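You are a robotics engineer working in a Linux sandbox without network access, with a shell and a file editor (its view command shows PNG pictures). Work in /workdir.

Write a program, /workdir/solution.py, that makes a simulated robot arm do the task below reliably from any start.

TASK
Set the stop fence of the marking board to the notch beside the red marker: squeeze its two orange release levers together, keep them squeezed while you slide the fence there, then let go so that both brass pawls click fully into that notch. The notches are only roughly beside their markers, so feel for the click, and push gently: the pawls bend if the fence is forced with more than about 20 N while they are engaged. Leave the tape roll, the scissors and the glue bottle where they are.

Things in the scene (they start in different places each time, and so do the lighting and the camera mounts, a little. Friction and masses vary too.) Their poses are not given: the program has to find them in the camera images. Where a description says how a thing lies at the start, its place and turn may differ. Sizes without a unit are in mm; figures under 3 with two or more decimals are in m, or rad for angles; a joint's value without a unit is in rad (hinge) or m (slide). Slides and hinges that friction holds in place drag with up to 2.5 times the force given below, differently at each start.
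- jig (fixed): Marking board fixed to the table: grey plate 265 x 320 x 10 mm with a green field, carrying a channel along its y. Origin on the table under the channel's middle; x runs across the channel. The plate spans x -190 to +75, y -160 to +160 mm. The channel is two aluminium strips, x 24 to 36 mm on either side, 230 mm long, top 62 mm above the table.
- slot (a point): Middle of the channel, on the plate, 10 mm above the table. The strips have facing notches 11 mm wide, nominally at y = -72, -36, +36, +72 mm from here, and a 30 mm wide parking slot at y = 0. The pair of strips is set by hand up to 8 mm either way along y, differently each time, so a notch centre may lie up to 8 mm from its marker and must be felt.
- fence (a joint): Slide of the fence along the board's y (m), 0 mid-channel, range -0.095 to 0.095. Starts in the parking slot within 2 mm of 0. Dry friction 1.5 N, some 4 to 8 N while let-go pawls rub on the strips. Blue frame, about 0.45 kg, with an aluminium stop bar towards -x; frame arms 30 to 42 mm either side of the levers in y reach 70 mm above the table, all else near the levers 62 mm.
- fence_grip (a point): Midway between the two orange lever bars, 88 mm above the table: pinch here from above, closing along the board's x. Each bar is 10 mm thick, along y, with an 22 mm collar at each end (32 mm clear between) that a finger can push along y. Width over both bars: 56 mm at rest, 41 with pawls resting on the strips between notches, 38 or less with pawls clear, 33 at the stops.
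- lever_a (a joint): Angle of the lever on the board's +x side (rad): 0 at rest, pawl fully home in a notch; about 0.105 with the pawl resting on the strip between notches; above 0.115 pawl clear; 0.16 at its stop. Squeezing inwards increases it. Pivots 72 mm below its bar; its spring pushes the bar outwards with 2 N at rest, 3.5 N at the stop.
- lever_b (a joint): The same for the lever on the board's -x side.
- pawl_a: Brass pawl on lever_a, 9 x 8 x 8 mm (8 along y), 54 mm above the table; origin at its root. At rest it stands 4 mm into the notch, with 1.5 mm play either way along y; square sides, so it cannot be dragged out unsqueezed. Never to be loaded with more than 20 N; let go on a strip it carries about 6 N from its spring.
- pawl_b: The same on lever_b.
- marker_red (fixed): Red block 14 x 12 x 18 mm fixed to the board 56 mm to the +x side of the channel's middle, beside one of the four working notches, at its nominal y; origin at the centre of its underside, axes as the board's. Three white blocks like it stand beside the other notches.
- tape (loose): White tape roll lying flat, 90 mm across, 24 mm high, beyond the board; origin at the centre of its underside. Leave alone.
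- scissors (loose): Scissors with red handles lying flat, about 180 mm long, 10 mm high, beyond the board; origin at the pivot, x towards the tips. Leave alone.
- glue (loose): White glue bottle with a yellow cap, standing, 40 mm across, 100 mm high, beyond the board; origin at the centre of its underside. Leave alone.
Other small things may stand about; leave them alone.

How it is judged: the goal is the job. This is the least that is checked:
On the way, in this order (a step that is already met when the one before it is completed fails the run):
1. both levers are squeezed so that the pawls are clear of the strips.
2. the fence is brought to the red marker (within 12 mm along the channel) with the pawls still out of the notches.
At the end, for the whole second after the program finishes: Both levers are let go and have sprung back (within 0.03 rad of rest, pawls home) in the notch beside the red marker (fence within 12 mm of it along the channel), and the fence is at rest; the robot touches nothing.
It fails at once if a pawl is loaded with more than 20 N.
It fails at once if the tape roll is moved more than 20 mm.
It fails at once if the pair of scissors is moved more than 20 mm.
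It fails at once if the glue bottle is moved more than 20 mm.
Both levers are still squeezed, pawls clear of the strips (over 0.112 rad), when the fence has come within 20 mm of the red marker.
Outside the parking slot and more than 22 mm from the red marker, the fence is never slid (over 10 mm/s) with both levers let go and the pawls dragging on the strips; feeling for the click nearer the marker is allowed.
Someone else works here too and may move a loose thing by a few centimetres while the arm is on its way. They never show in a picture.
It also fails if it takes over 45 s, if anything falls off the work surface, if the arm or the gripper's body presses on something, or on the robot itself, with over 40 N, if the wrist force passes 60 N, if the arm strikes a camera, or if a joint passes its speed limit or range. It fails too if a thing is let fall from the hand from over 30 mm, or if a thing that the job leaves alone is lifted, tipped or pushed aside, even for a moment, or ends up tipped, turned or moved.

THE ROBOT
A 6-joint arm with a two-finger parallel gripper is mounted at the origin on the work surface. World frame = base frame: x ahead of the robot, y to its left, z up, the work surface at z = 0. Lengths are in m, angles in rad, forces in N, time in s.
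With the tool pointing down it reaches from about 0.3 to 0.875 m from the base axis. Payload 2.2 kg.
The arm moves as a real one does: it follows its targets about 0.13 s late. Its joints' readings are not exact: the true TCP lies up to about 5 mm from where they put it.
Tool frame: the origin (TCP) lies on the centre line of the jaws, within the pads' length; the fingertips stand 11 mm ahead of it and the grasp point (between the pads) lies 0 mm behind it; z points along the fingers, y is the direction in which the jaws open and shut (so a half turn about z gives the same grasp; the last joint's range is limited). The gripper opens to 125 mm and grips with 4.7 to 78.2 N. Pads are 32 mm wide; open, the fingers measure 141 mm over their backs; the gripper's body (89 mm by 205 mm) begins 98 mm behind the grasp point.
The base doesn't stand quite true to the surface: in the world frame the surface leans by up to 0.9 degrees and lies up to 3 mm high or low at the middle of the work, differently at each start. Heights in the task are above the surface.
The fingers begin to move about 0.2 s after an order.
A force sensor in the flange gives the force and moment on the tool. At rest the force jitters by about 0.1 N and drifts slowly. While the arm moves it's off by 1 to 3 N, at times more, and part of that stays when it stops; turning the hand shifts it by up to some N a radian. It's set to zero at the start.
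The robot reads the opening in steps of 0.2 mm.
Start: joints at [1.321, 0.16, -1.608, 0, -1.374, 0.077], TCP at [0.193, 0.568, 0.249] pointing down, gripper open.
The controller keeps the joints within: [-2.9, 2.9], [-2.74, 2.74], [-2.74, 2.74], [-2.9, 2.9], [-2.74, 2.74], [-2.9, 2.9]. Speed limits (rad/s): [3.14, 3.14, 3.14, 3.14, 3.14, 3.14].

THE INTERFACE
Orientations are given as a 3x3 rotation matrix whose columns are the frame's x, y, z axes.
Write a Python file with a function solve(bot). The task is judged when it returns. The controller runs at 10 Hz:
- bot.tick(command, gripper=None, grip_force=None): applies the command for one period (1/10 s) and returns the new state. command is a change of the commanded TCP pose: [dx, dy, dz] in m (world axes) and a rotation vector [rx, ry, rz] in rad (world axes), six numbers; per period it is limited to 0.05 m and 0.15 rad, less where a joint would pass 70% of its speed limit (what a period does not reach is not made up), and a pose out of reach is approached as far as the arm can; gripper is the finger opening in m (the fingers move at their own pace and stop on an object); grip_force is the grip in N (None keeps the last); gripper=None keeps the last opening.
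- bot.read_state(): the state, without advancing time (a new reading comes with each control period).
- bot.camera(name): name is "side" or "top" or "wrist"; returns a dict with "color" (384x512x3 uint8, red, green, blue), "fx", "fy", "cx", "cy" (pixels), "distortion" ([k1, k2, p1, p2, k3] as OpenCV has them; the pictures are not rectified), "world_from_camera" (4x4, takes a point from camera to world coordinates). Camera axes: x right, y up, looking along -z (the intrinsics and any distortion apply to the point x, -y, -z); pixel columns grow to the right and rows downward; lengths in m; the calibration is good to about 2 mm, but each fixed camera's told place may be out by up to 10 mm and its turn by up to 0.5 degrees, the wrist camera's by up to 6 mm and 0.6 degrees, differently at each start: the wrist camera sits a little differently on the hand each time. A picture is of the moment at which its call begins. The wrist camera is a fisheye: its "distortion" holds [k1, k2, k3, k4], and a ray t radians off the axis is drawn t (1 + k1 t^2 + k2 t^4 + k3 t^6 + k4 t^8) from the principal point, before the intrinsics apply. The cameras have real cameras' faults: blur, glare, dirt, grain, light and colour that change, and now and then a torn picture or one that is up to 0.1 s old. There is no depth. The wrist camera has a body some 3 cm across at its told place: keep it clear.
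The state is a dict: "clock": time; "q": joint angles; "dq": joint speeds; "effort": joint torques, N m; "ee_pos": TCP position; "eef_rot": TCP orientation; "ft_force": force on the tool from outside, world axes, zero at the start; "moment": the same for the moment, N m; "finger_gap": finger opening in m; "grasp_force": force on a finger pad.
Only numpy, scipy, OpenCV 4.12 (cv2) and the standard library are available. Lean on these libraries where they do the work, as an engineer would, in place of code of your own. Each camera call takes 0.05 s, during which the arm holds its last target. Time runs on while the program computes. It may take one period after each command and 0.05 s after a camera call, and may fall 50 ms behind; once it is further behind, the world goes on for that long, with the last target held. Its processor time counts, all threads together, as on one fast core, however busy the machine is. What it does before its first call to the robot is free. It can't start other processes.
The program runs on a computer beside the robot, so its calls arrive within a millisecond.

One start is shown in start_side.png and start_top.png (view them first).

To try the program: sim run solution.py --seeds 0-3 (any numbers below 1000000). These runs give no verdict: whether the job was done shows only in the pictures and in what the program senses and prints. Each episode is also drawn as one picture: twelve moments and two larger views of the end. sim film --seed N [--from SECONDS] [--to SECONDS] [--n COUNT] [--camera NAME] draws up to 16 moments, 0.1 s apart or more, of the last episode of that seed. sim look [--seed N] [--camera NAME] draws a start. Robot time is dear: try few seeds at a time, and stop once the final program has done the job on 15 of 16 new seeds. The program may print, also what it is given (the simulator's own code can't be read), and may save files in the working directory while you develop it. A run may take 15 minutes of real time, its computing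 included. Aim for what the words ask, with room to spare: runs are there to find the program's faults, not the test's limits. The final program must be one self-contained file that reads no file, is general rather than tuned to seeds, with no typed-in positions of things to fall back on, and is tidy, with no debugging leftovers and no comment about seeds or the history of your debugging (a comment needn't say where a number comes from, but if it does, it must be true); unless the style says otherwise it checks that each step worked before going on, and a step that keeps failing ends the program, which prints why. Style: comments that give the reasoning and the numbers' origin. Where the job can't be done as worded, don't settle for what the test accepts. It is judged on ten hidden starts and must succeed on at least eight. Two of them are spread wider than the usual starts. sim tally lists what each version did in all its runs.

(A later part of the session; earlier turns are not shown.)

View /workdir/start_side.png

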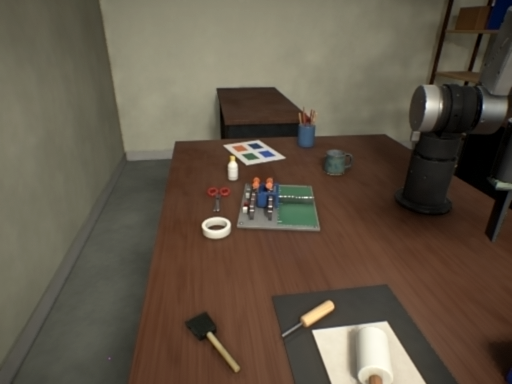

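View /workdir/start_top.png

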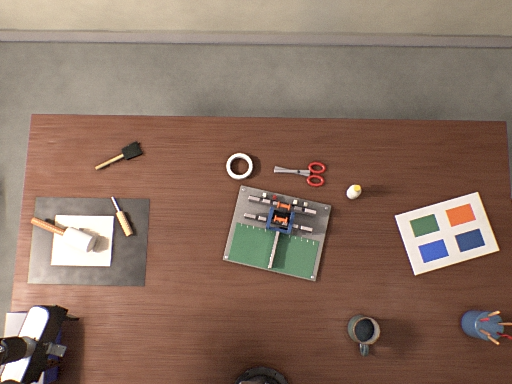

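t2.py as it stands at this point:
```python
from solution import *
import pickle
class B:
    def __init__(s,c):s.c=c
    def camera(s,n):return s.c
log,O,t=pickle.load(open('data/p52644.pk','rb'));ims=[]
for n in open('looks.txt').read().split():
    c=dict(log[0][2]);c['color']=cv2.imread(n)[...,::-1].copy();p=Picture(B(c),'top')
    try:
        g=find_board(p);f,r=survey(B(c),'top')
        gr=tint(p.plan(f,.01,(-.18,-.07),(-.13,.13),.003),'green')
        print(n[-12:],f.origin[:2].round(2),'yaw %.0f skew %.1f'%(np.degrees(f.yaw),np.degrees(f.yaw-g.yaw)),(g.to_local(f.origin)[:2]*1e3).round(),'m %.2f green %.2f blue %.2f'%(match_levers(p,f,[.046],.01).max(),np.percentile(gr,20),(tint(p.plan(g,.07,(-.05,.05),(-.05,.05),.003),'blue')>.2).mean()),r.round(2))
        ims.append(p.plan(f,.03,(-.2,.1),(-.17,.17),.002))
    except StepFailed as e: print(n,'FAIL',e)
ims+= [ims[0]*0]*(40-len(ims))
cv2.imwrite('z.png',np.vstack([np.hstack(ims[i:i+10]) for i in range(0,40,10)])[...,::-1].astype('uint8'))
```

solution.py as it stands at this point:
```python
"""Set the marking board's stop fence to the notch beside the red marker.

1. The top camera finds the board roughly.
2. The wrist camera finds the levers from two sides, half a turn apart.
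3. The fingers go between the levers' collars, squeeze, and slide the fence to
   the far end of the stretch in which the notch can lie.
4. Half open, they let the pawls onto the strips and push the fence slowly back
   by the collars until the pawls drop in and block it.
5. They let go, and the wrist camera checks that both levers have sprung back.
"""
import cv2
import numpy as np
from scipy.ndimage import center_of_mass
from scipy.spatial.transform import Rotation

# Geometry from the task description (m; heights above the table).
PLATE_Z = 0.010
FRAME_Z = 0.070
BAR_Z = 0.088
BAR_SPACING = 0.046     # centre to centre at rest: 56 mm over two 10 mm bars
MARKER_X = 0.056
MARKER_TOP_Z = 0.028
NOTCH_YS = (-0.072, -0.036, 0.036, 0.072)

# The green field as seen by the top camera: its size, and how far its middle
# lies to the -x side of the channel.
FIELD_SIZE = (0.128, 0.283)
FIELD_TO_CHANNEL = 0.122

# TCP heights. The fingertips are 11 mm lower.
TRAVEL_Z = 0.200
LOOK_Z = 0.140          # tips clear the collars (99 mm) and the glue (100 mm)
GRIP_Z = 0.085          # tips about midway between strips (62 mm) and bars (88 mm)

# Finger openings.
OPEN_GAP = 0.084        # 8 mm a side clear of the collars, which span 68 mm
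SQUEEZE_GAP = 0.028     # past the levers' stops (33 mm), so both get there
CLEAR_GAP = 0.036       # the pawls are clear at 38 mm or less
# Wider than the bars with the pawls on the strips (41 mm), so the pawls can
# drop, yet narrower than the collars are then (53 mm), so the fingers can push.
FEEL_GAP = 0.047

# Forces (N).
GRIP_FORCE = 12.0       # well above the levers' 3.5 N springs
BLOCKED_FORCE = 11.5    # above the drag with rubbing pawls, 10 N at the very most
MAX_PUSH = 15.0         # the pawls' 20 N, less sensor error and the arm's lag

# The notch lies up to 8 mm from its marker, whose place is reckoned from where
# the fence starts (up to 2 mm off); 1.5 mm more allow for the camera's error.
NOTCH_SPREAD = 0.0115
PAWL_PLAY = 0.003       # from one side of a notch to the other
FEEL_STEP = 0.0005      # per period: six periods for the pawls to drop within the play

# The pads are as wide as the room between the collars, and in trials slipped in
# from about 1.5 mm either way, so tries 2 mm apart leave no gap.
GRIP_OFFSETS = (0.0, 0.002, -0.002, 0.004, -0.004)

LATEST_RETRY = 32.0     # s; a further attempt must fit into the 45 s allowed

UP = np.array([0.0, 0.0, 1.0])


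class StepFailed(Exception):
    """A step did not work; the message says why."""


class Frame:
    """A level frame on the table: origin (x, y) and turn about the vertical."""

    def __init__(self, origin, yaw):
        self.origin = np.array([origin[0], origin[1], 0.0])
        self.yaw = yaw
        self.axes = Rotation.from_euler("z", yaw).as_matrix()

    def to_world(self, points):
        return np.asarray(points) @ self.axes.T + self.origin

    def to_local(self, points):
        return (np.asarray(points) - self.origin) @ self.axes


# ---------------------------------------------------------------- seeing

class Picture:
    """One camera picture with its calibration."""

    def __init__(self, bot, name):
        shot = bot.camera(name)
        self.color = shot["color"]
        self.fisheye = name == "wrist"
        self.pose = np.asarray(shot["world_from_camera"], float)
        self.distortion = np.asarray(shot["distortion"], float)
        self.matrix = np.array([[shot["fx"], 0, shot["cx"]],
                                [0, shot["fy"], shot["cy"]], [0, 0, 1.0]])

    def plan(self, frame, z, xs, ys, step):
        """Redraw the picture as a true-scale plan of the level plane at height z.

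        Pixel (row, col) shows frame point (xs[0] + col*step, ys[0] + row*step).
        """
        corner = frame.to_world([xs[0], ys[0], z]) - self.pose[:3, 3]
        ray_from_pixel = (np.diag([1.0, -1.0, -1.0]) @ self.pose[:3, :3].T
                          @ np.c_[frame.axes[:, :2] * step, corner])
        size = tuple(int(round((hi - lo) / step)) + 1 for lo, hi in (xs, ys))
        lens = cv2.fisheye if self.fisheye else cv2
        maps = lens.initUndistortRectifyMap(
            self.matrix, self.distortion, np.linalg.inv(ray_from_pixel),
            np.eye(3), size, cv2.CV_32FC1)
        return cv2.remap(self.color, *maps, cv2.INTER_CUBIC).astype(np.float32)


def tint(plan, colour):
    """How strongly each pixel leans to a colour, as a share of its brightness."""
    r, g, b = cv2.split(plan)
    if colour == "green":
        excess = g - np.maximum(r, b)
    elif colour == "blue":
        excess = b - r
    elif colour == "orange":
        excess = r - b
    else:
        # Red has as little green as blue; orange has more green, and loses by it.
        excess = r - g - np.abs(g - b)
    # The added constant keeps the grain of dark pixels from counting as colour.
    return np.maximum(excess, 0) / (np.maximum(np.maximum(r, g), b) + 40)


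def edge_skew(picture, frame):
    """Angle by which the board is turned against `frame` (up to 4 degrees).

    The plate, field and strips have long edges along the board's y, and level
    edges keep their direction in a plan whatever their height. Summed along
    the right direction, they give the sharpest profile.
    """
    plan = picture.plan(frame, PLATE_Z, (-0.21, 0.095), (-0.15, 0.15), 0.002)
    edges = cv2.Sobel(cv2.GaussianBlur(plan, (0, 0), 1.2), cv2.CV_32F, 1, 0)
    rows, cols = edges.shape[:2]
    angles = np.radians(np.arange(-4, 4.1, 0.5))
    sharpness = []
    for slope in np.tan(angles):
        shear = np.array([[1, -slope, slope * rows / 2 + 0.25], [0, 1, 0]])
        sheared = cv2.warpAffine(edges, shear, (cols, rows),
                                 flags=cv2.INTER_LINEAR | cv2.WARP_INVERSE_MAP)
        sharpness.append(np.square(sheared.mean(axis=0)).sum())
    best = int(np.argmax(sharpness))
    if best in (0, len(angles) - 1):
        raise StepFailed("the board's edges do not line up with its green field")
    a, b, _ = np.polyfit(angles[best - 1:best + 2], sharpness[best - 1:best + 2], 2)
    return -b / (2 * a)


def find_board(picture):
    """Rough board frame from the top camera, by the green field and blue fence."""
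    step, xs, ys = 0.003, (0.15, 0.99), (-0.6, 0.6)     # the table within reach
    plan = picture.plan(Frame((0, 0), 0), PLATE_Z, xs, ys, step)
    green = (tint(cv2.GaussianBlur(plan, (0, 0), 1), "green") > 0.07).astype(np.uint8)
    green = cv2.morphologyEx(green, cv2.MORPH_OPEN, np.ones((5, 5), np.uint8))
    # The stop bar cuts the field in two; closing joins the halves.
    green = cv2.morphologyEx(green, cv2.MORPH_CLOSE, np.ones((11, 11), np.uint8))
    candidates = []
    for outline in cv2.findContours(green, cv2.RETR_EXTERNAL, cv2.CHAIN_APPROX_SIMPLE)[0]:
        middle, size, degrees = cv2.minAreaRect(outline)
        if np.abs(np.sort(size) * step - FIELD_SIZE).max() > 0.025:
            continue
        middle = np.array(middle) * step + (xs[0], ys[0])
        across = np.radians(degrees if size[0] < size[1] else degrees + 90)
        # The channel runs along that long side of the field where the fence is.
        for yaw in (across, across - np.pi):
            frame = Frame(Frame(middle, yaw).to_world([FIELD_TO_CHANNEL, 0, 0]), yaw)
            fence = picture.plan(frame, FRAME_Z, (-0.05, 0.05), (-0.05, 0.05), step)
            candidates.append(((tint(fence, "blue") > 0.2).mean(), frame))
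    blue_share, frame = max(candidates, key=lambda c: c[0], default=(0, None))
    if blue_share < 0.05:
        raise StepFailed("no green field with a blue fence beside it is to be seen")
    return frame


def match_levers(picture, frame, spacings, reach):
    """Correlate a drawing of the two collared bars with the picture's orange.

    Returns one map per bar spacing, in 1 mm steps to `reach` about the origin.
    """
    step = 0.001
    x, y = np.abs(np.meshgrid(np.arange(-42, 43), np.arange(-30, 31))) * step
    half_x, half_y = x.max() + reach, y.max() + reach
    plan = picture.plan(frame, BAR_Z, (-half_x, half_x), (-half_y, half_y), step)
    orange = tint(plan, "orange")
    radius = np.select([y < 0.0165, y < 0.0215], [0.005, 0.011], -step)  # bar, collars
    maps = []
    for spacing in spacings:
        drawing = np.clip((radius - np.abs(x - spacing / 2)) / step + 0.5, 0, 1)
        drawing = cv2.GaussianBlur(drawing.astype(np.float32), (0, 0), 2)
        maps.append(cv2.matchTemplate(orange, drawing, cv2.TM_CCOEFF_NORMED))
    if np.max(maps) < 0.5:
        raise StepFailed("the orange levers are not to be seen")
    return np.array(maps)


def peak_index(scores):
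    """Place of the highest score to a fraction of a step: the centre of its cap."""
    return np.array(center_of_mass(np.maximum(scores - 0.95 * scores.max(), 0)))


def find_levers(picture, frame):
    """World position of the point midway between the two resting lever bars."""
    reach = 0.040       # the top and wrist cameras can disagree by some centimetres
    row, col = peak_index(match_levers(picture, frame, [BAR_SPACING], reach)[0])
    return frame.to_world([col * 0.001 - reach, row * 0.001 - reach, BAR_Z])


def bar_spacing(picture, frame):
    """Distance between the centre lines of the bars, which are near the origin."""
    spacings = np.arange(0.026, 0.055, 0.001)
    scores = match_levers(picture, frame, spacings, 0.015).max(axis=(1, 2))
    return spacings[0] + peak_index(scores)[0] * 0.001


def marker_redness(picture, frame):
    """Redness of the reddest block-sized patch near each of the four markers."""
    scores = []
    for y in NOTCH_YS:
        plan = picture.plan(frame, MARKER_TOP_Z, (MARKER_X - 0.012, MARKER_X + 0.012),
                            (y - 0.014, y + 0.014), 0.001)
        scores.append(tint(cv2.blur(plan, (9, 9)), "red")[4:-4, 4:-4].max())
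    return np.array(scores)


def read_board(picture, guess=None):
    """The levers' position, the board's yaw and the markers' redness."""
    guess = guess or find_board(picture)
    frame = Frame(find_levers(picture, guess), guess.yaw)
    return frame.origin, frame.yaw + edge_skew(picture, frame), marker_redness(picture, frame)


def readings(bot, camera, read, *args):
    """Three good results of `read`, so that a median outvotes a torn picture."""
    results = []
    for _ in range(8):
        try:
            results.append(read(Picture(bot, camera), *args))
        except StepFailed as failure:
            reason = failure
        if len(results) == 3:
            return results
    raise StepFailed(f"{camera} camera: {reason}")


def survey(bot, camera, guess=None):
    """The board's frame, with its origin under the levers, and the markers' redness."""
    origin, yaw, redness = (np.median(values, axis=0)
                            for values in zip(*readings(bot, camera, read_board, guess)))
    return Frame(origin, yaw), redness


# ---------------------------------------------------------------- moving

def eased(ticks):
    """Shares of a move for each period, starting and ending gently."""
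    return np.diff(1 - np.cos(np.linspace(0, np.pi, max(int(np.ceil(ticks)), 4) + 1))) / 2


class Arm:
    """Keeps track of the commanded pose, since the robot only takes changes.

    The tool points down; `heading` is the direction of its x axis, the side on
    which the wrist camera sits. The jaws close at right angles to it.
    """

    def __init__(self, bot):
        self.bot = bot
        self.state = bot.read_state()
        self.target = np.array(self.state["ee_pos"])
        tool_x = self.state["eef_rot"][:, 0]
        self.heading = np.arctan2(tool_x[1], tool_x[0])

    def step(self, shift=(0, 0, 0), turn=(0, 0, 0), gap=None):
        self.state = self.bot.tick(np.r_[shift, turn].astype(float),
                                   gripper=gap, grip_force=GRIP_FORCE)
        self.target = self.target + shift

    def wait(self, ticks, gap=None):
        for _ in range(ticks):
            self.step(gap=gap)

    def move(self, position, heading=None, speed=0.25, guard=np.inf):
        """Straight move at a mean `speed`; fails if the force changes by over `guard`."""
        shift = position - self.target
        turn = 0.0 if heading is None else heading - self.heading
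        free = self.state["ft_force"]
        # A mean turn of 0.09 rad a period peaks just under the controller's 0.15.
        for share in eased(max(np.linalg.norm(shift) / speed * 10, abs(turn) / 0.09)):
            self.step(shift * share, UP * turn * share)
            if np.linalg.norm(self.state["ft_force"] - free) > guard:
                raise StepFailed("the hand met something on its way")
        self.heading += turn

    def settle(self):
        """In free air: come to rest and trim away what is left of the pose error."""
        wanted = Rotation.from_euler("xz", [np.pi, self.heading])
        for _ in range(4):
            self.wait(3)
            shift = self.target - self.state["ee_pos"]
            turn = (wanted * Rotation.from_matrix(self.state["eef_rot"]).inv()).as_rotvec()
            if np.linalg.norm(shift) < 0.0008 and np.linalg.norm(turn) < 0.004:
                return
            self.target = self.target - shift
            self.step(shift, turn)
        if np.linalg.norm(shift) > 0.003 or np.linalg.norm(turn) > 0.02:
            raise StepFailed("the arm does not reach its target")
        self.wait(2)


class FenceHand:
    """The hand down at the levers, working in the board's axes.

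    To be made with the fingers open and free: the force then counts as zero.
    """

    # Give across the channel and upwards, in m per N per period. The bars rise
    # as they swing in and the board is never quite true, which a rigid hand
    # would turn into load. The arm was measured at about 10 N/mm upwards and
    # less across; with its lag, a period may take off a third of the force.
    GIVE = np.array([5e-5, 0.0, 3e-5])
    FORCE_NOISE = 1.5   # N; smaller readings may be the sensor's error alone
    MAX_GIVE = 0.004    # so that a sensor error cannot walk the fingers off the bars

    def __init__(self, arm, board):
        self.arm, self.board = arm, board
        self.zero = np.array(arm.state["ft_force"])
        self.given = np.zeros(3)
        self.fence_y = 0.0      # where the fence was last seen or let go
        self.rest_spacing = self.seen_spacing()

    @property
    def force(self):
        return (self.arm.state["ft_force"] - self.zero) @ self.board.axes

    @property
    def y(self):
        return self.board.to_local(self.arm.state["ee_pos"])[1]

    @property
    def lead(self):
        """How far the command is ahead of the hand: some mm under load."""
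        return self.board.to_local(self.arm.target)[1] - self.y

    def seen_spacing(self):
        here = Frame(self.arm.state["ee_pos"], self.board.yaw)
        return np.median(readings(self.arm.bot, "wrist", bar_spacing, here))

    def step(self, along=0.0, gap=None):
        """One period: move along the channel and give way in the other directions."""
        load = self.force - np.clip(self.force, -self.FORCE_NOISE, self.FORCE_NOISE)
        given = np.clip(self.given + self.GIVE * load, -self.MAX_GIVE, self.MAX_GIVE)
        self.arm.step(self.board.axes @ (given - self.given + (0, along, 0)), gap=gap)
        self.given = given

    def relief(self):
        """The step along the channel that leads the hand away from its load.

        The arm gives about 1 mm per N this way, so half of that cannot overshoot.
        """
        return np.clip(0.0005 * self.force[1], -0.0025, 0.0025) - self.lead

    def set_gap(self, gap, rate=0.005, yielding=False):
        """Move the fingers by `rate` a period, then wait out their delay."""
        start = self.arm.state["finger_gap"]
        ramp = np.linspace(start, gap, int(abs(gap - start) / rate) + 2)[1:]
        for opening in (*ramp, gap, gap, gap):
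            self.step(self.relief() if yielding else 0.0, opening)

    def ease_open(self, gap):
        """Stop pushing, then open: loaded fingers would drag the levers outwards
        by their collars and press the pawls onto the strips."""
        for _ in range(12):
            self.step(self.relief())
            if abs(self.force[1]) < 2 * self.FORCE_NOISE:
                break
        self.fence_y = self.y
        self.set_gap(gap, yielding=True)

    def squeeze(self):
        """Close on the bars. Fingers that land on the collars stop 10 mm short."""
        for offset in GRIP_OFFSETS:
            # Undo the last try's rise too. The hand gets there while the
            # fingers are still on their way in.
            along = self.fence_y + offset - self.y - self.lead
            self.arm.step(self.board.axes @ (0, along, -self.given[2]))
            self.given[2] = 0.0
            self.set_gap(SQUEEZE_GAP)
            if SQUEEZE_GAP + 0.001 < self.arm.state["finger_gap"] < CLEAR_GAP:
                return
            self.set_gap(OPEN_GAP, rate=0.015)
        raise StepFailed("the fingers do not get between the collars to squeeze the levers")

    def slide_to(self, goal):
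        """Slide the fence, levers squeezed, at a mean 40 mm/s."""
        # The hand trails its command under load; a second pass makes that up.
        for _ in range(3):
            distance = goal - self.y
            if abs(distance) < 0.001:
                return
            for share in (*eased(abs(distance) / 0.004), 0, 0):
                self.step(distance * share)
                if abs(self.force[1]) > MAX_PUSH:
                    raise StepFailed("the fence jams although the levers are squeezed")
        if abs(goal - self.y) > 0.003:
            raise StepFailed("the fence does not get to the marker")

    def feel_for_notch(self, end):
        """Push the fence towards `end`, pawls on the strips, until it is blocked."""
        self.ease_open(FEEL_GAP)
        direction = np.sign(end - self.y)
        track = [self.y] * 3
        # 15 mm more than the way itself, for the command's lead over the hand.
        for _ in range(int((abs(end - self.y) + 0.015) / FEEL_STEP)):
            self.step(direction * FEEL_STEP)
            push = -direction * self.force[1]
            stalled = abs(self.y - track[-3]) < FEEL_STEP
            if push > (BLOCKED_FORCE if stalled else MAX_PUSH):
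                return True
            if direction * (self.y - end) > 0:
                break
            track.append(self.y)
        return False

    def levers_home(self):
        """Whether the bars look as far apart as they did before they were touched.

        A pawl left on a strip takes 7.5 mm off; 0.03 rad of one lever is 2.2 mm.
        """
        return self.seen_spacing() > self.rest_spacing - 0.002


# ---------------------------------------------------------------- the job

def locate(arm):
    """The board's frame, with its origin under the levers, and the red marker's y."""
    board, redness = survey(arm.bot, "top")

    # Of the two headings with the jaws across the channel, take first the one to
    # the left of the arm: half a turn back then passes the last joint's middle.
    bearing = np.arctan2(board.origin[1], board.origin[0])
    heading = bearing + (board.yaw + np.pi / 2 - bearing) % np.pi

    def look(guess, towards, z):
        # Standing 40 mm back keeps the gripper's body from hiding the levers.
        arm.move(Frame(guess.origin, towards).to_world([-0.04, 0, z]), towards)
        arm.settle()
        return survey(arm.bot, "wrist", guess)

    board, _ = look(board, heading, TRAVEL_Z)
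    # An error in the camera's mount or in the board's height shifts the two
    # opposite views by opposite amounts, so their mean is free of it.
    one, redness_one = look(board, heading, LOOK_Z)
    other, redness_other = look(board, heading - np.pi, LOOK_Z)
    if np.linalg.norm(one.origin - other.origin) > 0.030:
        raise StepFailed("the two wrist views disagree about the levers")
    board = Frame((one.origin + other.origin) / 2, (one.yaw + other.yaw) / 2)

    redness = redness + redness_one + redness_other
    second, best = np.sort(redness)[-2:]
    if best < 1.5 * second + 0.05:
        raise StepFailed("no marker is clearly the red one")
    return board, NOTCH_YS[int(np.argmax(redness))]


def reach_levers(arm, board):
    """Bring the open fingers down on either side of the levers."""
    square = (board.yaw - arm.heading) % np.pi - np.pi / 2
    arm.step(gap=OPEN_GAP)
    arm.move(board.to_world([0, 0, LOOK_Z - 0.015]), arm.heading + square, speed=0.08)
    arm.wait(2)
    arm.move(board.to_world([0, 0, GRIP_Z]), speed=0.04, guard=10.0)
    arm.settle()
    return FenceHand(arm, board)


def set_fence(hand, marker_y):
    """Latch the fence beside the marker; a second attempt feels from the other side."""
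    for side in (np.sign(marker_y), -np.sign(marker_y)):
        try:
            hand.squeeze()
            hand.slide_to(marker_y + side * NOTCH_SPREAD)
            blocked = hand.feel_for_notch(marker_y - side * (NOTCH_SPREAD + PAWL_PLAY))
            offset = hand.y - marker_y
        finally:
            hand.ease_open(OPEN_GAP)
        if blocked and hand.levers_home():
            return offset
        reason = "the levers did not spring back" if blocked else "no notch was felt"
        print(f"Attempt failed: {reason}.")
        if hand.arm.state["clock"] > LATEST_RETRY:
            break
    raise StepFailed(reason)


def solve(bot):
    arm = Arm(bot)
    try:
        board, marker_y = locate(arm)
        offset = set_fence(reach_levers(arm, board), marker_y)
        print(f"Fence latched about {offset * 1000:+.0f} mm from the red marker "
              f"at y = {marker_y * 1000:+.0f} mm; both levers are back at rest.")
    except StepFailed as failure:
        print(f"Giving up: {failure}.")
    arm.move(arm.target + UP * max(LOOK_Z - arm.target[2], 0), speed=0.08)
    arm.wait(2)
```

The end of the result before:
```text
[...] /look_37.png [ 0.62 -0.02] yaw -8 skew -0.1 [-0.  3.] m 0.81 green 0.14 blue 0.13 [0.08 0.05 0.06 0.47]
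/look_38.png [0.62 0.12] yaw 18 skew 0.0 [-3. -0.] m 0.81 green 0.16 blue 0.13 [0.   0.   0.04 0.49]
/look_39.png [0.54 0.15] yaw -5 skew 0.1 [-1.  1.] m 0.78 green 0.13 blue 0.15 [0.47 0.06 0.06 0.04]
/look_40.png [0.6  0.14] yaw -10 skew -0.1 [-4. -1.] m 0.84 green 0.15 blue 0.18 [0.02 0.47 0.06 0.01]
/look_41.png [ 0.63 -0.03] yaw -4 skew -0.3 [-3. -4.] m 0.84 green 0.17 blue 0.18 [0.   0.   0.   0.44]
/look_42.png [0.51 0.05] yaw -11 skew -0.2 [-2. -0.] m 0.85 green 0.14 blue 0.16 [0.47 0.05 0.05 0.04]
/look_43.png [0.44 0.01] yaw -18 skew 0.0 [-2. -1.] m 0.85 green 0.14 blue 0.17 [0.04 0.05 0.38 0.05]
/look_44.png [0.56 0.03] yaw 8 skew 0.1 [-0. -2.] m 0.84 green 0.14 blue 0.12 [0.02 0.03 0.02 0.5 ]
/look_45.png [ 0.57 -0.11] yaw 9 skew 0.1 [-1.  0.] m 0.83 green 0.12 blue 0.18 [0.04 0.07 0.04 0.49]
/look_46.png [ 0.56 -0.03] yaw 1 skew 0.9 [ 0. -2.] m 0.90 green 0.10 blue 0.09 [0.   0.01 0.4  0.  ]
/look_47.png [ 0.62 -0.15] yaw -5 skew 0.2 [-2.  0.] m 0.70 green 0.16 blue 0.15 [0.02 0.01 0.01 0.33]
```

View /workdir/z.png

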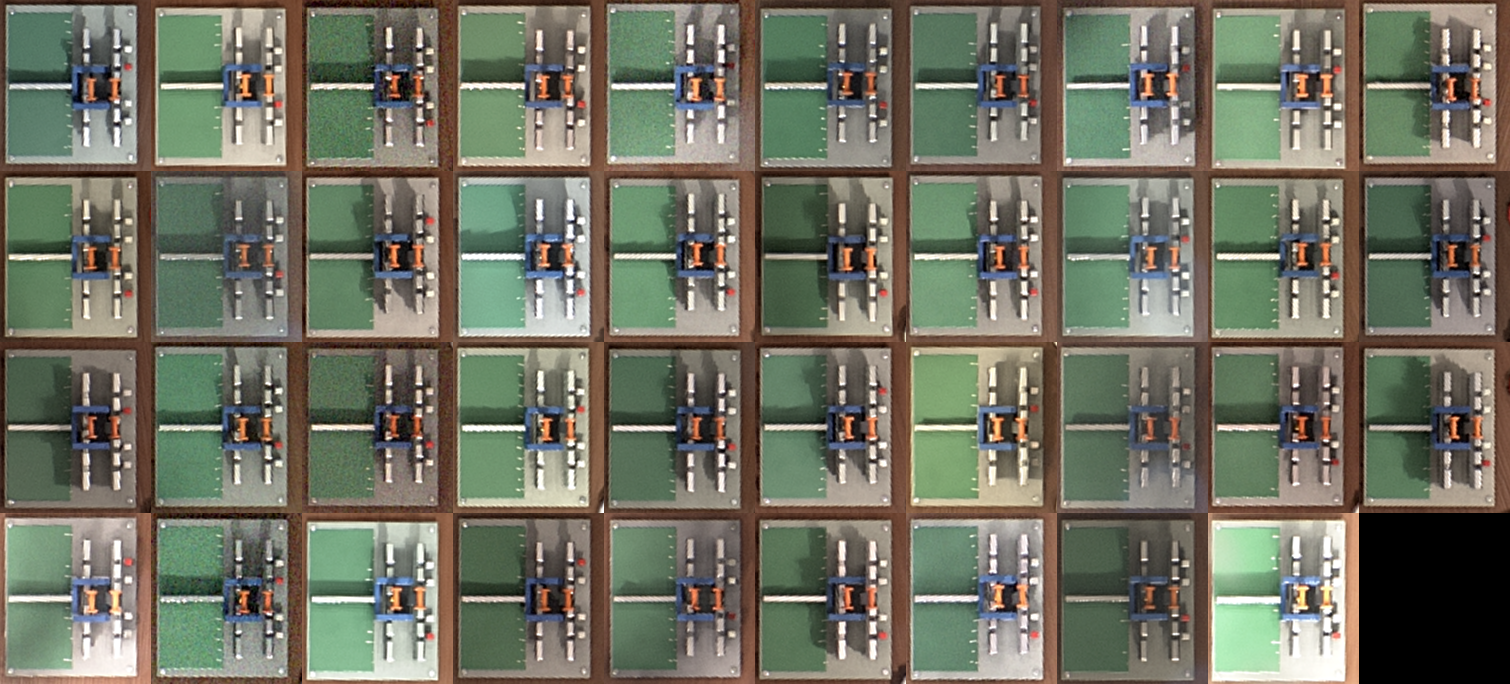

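```bash
cd /workdir; python3 -c "
from solution import *
a=cv2.imread('pics/look_21.png');f=cv2.GaussianBlur(a[...,::-1].astype('f4'),(0,0),1)
g=np.repeat(np.clip(tint(f,'green')*1500,0,255)[...,None],3,2).astype('u1');b=np.repeat(np.clip(tint(f,'blue')*600,0,255)[...,None],3,2).astype('u1')
cv2.imwrite('z.png',np.hstack([a,g,b]))"
```

View /workdir/z.png

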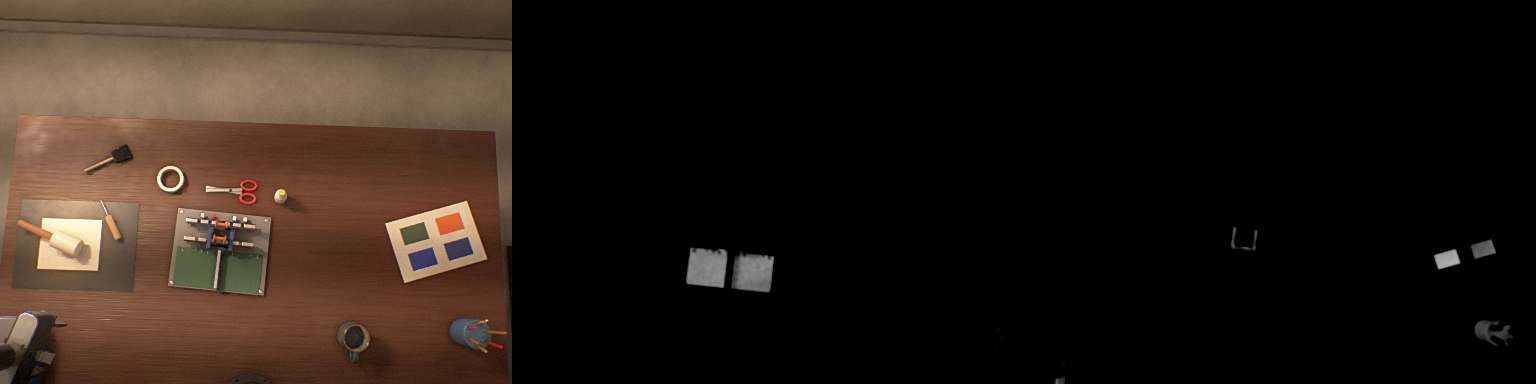

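```bash
cd /workdir; python3 - <<'E'
s=open('solution.py').read()
a=s.index("def find_board(");b=s.index("def match_levers(")
s=s[:a]+s[b:]
new='''def green_fields(picture):
    """Green patches of the field's size, as frames with x along the short side."""
    step, xs, ys = 0.003, (0.15, 0.99), (-0.6, 0.6)     # the table within reach
    plan = picture.plan(Frame((0, 0), 0), PLATE_Z, xs, ys, step)
    greenness = tint(cv2.GaussianBlur(plan, (0, 0), 1), "green")
    # No one threshold suits every light, so go outwards from a middling one.
    for threshold in (0.12, 0.09, 0.16, 0.06, 0.20, 0.03, 0.25):
        mask = (greenness > threshold).astype(np.uint8)
        mask = cv2.morphologyEx(mask, cv2.MORPH_OPEN, np.ones((7, 7), np.uint8))
        # The stop bar and its shadow cut the field in two; closing joins the halves.
        mask = cv2.morphologyEx(mask, cv2.MORPH_CLOSE, np.ones((19, 19), np.uint8))
        for outline in cv2.findContours(mask, cv2.RETR_EXTERNAL, cv2.CHAIN_APPROX_SIMPLE)[0]:
            middle, size, degrees = cv2.minAreaRect(outline)
            if np.abs(np.sort(size) * step - FIELD_SIZE).max() < 0.020:
                yield Frame(np.array(middle) * step + (xs[0], ys[0]),
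                            np.radians(degrees if size[0] < size[1] else degrees + 90))


def find_board(picture):
    """Rough board frame: a green field with the levers beside one long side."""
    for field in green_fields(picture):
        sides = [Frame(field.to_world([FIELD_TO_CHANNEL, 0, 0]), field.yaw),
                 Frame(field.to_world([-FIELD_TO_CHANNEL, 0, 0]), field.yaw - np.pi)]
        scores = [match_levers(picture, side, [BAR_SPACING], 0.015).max() for side in sides]
        if max(scores) > LEAST_MATCH:
            return sides[int(np.argmax(scores))]
    raise StepFailed("no green field with the levers beside it is to be seen")


'''
s=s.replace("def marker_redness(",new+"def marker_redness(")
s=s.replace('''    if np.max(maps) < 0.5:
        raise StepFailed("the orange levers are not to be seen")
''','')
s=s.replace('''    """Place of the highest score to a fraction of a step: the centre of its cap."""
''','''    """Place of the levers' best match to a fraction of a step: the middle of its cap."""
    if scores.max() < LEAST_MATCH:
        raise StepFailed("the orange levers are not to be seen")
''')
s=s.replace('''        excess = g - np.maximum(r, b)
    elif colour == "blue":
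        excess = b - r
''','''        excess = g - (r + b) / 2    # warm or cold light only trades red for blue
''').replace("FRAME_Z = 0.070\n","")
s=s.replace("FIELD_TO_CHANNEL = 0.122\n","FIELD_TO_CHANNEL = 0.122\n\nLEAST_MATCH = 0.5       # the levers mostly correlate 0.7 to 0.9 with their drawing\n")
s=s.replace("# above the drag with rubbing pawls, 10 N at the very most","# above the drag of rubbing pawls: 8 N, 10 on a stiff slide")
open('solution.py','w').write(s)
E
cat > t3.py <<'E'
from solution import *
import pickle,glob
class B:
    def __init__(s,c):s.c=c
    def camera(s,n):return s.c
log,O,t=pickle.load(open('data/p52644.pk','rb'));bad=0;N=0
for n in open('looks.txt').read().split():
    ref=None
    for g in [(1,1,1),(1.15,1,.8),(.85,1,1.2),(.9,1.05,.9),(1.05,.92,1.05),(.5,.5,.5),(1.4,1.4,1.4)]:
        c=dict(log[0][2]);c['color']=np.clip(cv2.imread(n)[...,::-1]*np.array(g,float),0,255).astype('u1');N+=1
        try:
            o,y,r=read_board(Picture(B(c),'top'));ref=ref or (o,y,r)
            if np.linalg.norm(o-ref[0])>.004 or abs(y-ref[1])>.01 or abs(y)>.5 or r.argmax()!=ref[2].argmax():print(n,g,'DIFF',o,y,r);bad+=1
        except StepFailed as e: print(n,g,e);bad+=1
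print(bad,'of',N)
for n in glob.glob('data/r*.pk'):
    l,p=pickle.load(open(n,'rb'));f,_=survey(B(p[0][1]),'top');f,_=survey(B(p[3][1]),'wrist',f)
    print(n,[round(float(match_levers(Picture(B(c),k),f,[.046],.04).max()),2) for k,c in p[:15]])
E
python3 t3.py
```

```text
/workdir/pics/look_39.png (1.4, 1.4, 1.4) no green field with the levers beside it is to be seen
/workdir/pics/look_47.png (1.05, 0.92, 1.05) the board's edges do not line up with its green field
/workdir/pics/look_47.png (1.4, 1.4, 1.4) no green field with the levers beside it is to be seen
3 of 280
data/r326303.pk [0.84, 0.84, 0.84, 0.8, 0.8, 0.8, 0.83, 0.84, 0.84, 0.82, 0.83, 0.82, 0.88, 0.88, 0.88]
data/r356363.pk [0.82, 0.81, 0.82, 0.83, 0.84, 0.84, 0.92, 0.92, 0.91, 0.93, 0.93, 0.93, 0.89, 0.88, 0.88]
data/r298140.pk [0.78, 0.78, 0.78, 0.88, 0.88, 0.88, 0.91, 0.91, 0.91, 0.88, 0.89, 0.89, 0.91, 0.9, 0.91]
data/r330258.pk [0.84, 0.84, 0.84, 0.83, 0.83, 0.83, 0.88, 0.88, 0.88, 0.86, 0.86, 0.86, 0.92, 0.92, 0.92]
data/r368844.pk [0.81, 0.8, 0.79, 0.87, 0.88, 0.88, 0.9, 0.89, 0.89, 0.81, 0.8, 0.81, 0.92, 0.93, 0.93]
data/r369944.pk [0.82, 0.83, 0.83, 0.84, 0.83, 0.83, 0.9, 0.9, 0.9, 0.9, 0.9, 0.9, 0.93, 0.93, 0.93]
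data/r345492.pk [0.7, 0.67, 0.72, 0.88, 0.88, 0.88, 0.9, 0.91, 0.9, 0.89, 0.9, 0.9, 0.92, 0.92, 0.92]
```

```bash
cd /workdir; sed -i 's/so half of that cannot overshoot\./so half of that avoids overshoot./' solution.py; cat solution.py hook.py inj.py > dev_inj.py; sim run dev_inj.py --seeds 213; sim run solution.py --seeds 1000-1003
```

```text
seed 213: ran (33.15 s)
  peaks (forces smoothed over 0.04 s; joint_speed as a share of its limit): {'wrist_N': 12.55, 'joint_speed': 0.47}
  printed:
    0.1 top [540.  122.4] -3.94 [0.06 0.07 0.46 0.07]
    4.2 wrist [551.5 114.4] -4.59 [0.   0.   0.17 0.  ]
    5.5 wrist [551.3 113.5] -4.52 [0.  0.  0.2 0. ]
    9.8 wrist [549.5 118.3] -4.73 [0.   0.   0.12 0.  ]
    12.3 seen_spacing 0.04597933362515763 y -0.1 gap 84.0 [0. 0. 0.] [0. 0. 0.]
    18.4 squeeze None y -1.9 gap 31.8 [-0.4 -0.6  6. ] [-0.4  0.   0.8]
    19.9 slide_to None y 44.6 gap 31.8 [ 3.1 -3.4  3.1] [-0.1  0.   2.1]
    21.6 ease_open None y 44.5 gap 84.0 [-0.3 -0.4  0.1] [0.5 0.  2.3]
    21.6 seen_spacing 0.027853472890961788 y 44.5 gap 84.0 [-0.3 -0.4  0.1] [0.5 0.  2.3]
    Attempt failed: the levers did not spring back.
    23.3 squeeze None y 44.5 gap 31.8 [-4.2  1.5  5.8] [0.3 0.  0.3]
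    24.1 slide_to None y 22.1 gap 31.8 [ 1.3  3.3 -1.6] [-0.   0.   0.7]
    25.1 ease_open None y 22.5 gap 46.9 [-0.6  0.5  0.4] [-0.1  0.   0.5]
    29.4 feel_for_notch True y 40.2 gap 47.1 [  0.3 -12.1  -0.7] [-0.3  0.   1.2]
    30.8 ease_open None y 39.9 gap 84.0 [-0.2 -0.3 -0.3] [-0.3  0.   0.9]
    30.8 seen_spacing 0.04611006975759066 y 39.9 gap 84.0 [-0.2 -0.3 -0.3] [-0.3  0.   0.9]
    Fence latched about +7 mm from the red marker at y = +33 mm; both levers are back at rest.
    data/r339054.pk
seed 213 drawn, picture: /workdir/pics/film_11_213.png
1 run
seed 1000: ran (25.8 s)
  peaks (forces smoothed over 0.04 s; joint_speed as a share of its limit): {'wrist_N': 13.13, 'joint_speed': 0.46}
  printed:
    Fence latched about -5 mm from the red marker at y = +72 mm; both levers are back at rest.
seed 1001: ran (25.6 s)
  peaks (forces smoothed over 0.04 s; joint_speed as a share of its limit): {'wrist_N': 11.33, 'joint_speed': 0.46}
  printed:
    Fence latched about -6 mm from the red marker at y = +36 mm; both levers are back at rest.
seed 1002: ran (24.5 s)
  peaks (forces smoothed over 0.04 s; joint_speed as a share of its limit): {'wrist_N': 14.03, 'joint_speed': 0.47}
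  printed:
    Fence latched about +3 mm from the red marker at y = -36 mm; both levers are back at rest.
seed 1003: ran (25.2 s)
  peaks (forces smoothed over 0.04 s; joint_speed as a share of its limit): {'wrist_N': 12.94, 'joint_speed': 0.47}
  printed:
    Fence latched about +2 mm from the red marker at y = +72 mm; both levers are back at rest.
seed 1000 drawn, picture: /workdir/pics/film_15_1000.png
seed 1001 drawn, picture: /workdir/pics/film_15_1001.png
seed 1002 drawn, picture: /workdir/pics/film_15_1002.png
seed 1003 drawn, picture: /workdir/pics/film_15_1003.png
4 run
```

```bash
cd /workdir; sim run solution.py --seeds 1004-1009 | grep -v -e drawn -e printed; sim run solution.py --seeds 1010-1015 | grep -v -e drawn -e printed
python3 -c "
import cv2,glob,numpy as np
a=[]
for s in range(1000,1016):
    i=cv2.imread(glob.glob(f'pics/film_*_{s}.png')[0])[840:945,235:375]
    i=cv2.resize(i,None,fx=3.2,fy=3.2,interpolation=2);cv2.putText(i,str(s),(5,25),0,.8,(0,255,255),2);a.append(i)
cv2.imwrite('z.png',np.vstack([np.hstack(a[i:i+4]) for i in range(0,16,4)]))"
```

View /workdir/z.png

```text
seed 1004: ran (26.2 s)
  peaks (forces smoothed over 0.04 s; joint_speed as a share of its limit): {'wrist_N': 13.34, 'joint_speed': 0.47}
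    Fence latched about +6 mm from the red marker at y = -72 mm; both levers are back at rest.
seed 1005: ran (24.4 s)
  peaks (forces smoothed over 0.04 s; joint_speed as a share of its limit): {'wrist_N': 12.02, 'joint_speed': 0.47}
    Fence latched about +8 mm from the red marker at y = -36 mm; both levers are back at rest.
seed 1006: ran (23.9 s)
  peaks (forces smoothed over 0.04 s; joint_speed as a share of its limit): {'wrist_N': 14.63, 'joint_speed': 0.47}
    Fence latched about -0 mm from the red marker at y = -36 mm; both levers are back at rest.
seed 1007: ran (24.2 s)
  peaks (forces smoothed over 0.04 s; joint_speed as a share of its limit): {'wrist_N': 14.11, 'joint_speed': 0.47}
    Fence latched about +7 mm from the red marker at y = -36 mm; both levers are back at rest.
seed 1008: ran (22.9 s)
  peaks (forces smoothed over 0.04 s; joint_speed as a share of its limit): {'wrist_N': 12.33, 'joint_speed': 0.47}
    Fence latched about +5 mm from the red marker at y = +72 mm; both levers are back at rest.
seed 1009: ran (25.1 s)
  peaks (forces smoothed over 0.04 s; joint_speed as a share of its limit): {'wrist_N': 14.88, 'joint_speed': 0.47}
    Fence latched about +3 mm from the red marker at y = -72 mm; both levers are back at rest.
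6 run
seed 1010: ran (26.0 s)
  peaks (forces smoothed over 0.04 s; joint_speed as a share of its limit): {'wrist_N': 12.81, 'joint_speed': 0.46}
    Fence latched about +7 mm from the red marker at y = -36 mm; both levers are back at rest.
seed 1011: ran (26.2 s)
  peaks (forces smoothed over 0.04 s; joint_speed as a share of its limit): {'wrist_N': 14.03, 'joint_speed': 0.47}
    Fence latched about -4 mm from the red marker at y = +72 mm; both levers are back at rest.
seed 1012: ran (23.2 s)
  peaks (forces smoothed over 0.04 s; joint_speed as a share of its limit): {'wrist_N': 13.65, 'joint_speed': 0.47}
    Fence latched about +4 mm from the red marker at y = -36 mm; both levers are back at rest.
seed 1013: ran (26.1 s)
  peaks (forces smoothed over 0.04 s; joint_speed as a share of its limit): {'wrist_N': 13.39, 'joint_speed': 0.46}
    Fence latched about -1 mm from the red marker at y = -36 mm; both levers are back at rest.
seed 1014: ran (22.3 s)
  peaks (forces smoothed over 0.04 s; joint_speed as a share of its limit): {'wrist_N': 13.15, 'joint_speed': 0.47}
    Fence latched about -3 mm from the red marker at y = -36 mm; both levers are back at rest.
seed 1015: ran (26.2 s)
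  peaks (forces smoothed over 0.04 s; joint_speed as a share of its limit): {'wrist_N': 15.45, 'joint_speed': 0.47}
    Fence latched about -8 mm from the red marker at y = +72 mm; both levers are back at rest.
6 run
```

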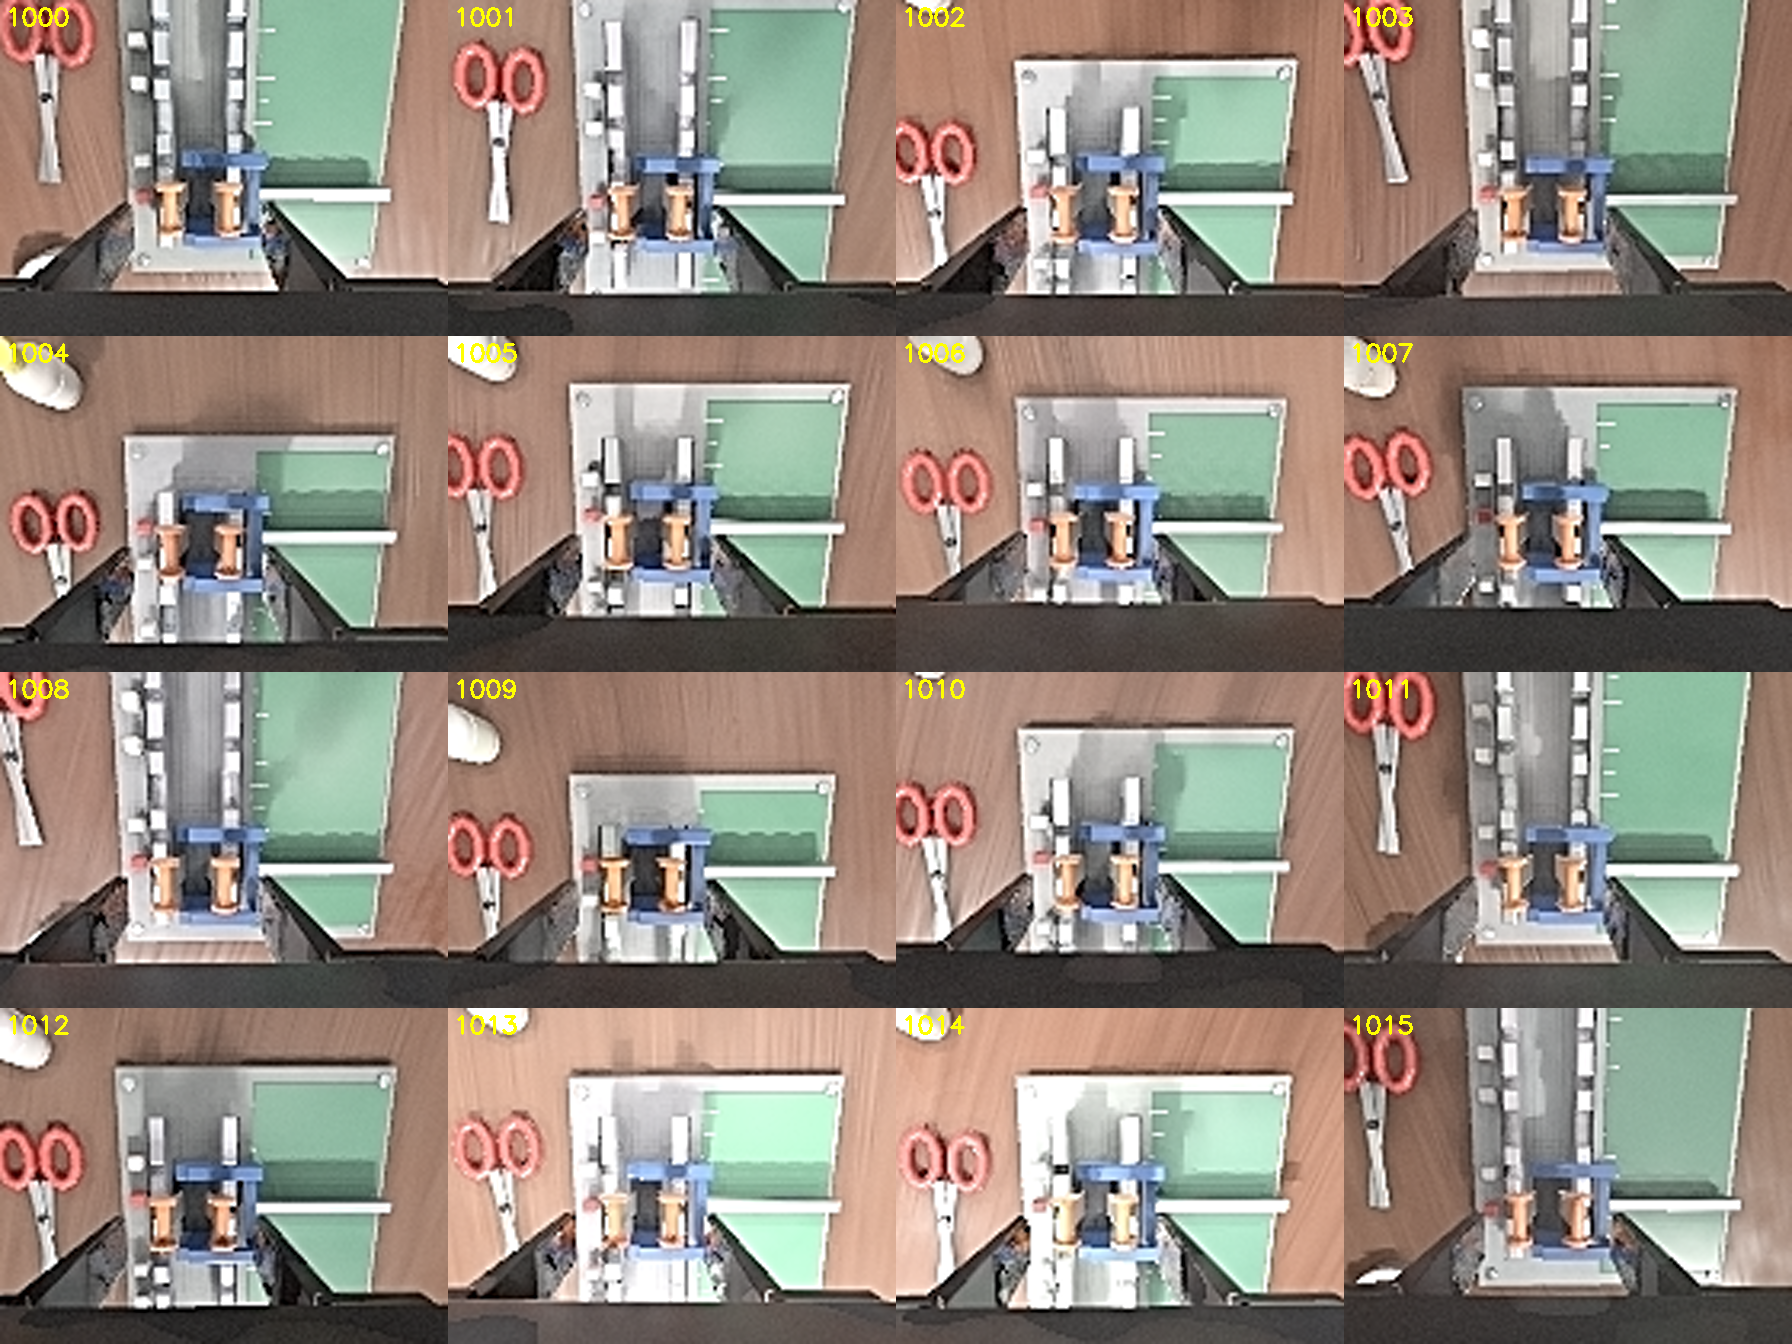

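```bash
cd /workdir; p=$(sim look --seed 1014 --camera top | awk '{print $2}'); python3 -c "
import cv2;cv2.imwrite('z.png',cv2.resize(cv2.imread('$p')[130:330,140:380],None,fx=4,fy=4,interpolation=2))"; sim tally; sed -n 1,65p solution.py; grep -n -i -E "seed|pickle|open\(|print" solution.py
```

View /workdir/z.png

```text
version 1, probe.py: 1 runs, on seeds 1; peak wrist force 1 N, highest fall 0 mm, largest shift of a thing to be left alone 0 mm
version 2, e1.py: 1 runs, on seeds 2; peak wrist force 20 N, highest fall 0 mm, largest shift of a thing to be left alone 0 mm
version 3, e2.py: 1 runs, on seeds 3; peak wrist force 13 N, highest fall 0 mm, largest shift of a thing to be left alone 0 mm
version 4, dev.py: 3 runs, on seeds 4-6; peak wrist force 13 N, highest fall 0 mm, largest shift of a thing to be left alone 0 mm
version 5, dev_inj.py: 1 runs, on seeds 7; peak wrist force 12 N, highest fall 0 mm, largest shift of a thing to be left alone 0 mm
version 6, dev.py: 3 runs, on seeds 8-10; peak wrist force 14 N, highest fall 0 mm, largest shift of a thing to be left alone 0 mm
version 7, dev_inj.py: 1 runs, on seeds 213; peak wrist force 13 N, highest fall 0 mm, largest shift of a thing to be left alone 0 mm
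version 8, solution.py as it stands: 16 runs, on seeds 1000-1015; peak wrist force 15 N, highest fall 0 mm, largest shift of a thing to be left alone 0 mm
"""Set the marking board's stop fence to the notch beside the red marker.

1. The top camera finds the board roughly.
2. The wrist camera finds the levers from two sides, half a turn apart.
3. The fingers go between the levers' collars, squeeze, and slide the fence to
   the far end of the stretch in which the notch can lie.
4. Half open, they let the pawls onto the strips and push the fence slowly back
   by the collars until the pawls drop in and block it.
5. They let go, and the wrist camera checks that both levers have sprung back.
"""
import cv2
import numpy as np
from scipy.ndimage import center_of_mass
from scipy.spatial.transform import Rotation

# Geometry from the task description (m; heights above the table).
PLATE_Z = 0.010
BAR_Z = 0.088
BAR_SPACING = 0.046     # centre to centre at rest: 56 mm over two 10 mm bars
MARKER_X = 0.056
MARKER_TOP_Z = 0.028
NOTCH_YS = (-0.072, -0.036, 0.036, 0.072)

# The green field as seen by the top camera: its size, and how far its middle
# lies to the -x side of the channel.
FIELD_SIZE = (0.128, 0.283)
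FIELD_TO_CHANNEL = 0.122

LEAST_MATCH = 0.5       # the levers mostly correlate 0.7 to 0.9 with their drawing

# TCP heights. The fingertips are 11 mm lower.
TRAVEL_Z = 0.200
LOOK_Z = 0.140          # tips clear the collars (99 mm) and the glue (100 mm)
GRIP_Z = 0.085          # tips about midway between strips (62 mm) and bars (88 mm)

# Finger openings.
OPEN_GAP = 0.084        # 8 mm a side clear of the collars, which span 68 mm
SQUEEZE_GAP = 0.028     # past the levers' stops (33 mm), so both get there
CLEAR_GAP = 0.036       # the pawls are clear at 38 mm or less
# Wider than the bars with the pawls on the strips (41 mm), so the pawls can
# drop, yet narrower than the collars are then (53 mm), so the fingers can push.
FEEL_GAP = 0.047

# Forces (N).
GRIP_FORCE = 12.0       # well above the levers' 3.5 N springs
BLOCKED_FORCE = 11.5    # above the drag of rubbing pawls: 8 N, 10 on a stiff slide
MAX_PUSH = 15.0         # the pawls' 20 N, less sensor error and the arm's lag

# The notch lies up to 8 mm from its marker, whose place is reckoned from where
# the fence starts (up to 2 mm off); 1.5 mm more allow for the camera's error.
NOTCH_SPREAD = 0.0115
PAWL_PLAY = 0.003       # from one side of a notch to the other
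FEEL_STEP = 0.0005      # per period: six periods for the pawls to drop within the play

# The pads are as wide as the room between the collars, and in trials slipped in
# from about 1.5 mm either way, so tries 2 mm apart leave no gap.
GRIP_OFFSETS = (0.0, 0.002, -0.002, 0.004, -0.004)

LATEST_RETRY = 32.0     # s; a further attempt must fit into the 45 s allowed

UP = np.array([0.0, 0.0, 1.0])


class StepFailed(Exception):
    """A step did not work; the message says why."""
374:    def ease_open(self, gap):
414:        self.ease_open(FEEL_GAP)
490:            hand.ease_open(OPEN_GAP)
494:        print(f"Attempt failed: {reason}.")
505:        print(f"Fence latched about {offset * 1000:+.0f} mm from the red marker "
508:        print(f"Giving up: {failure}.")
```

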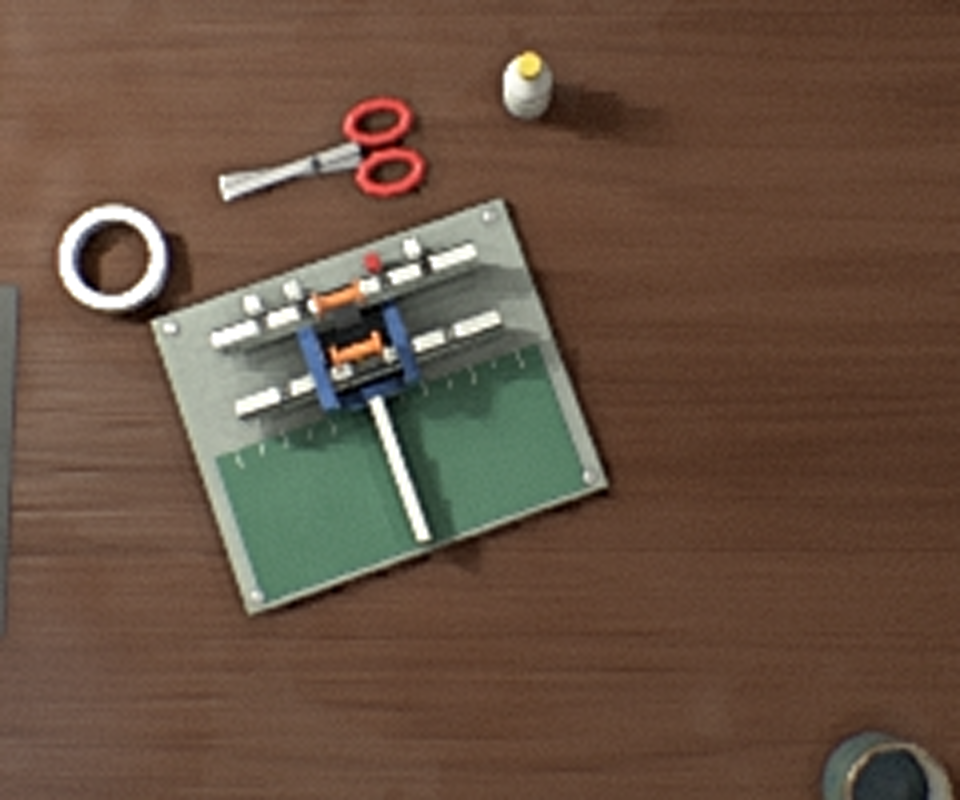

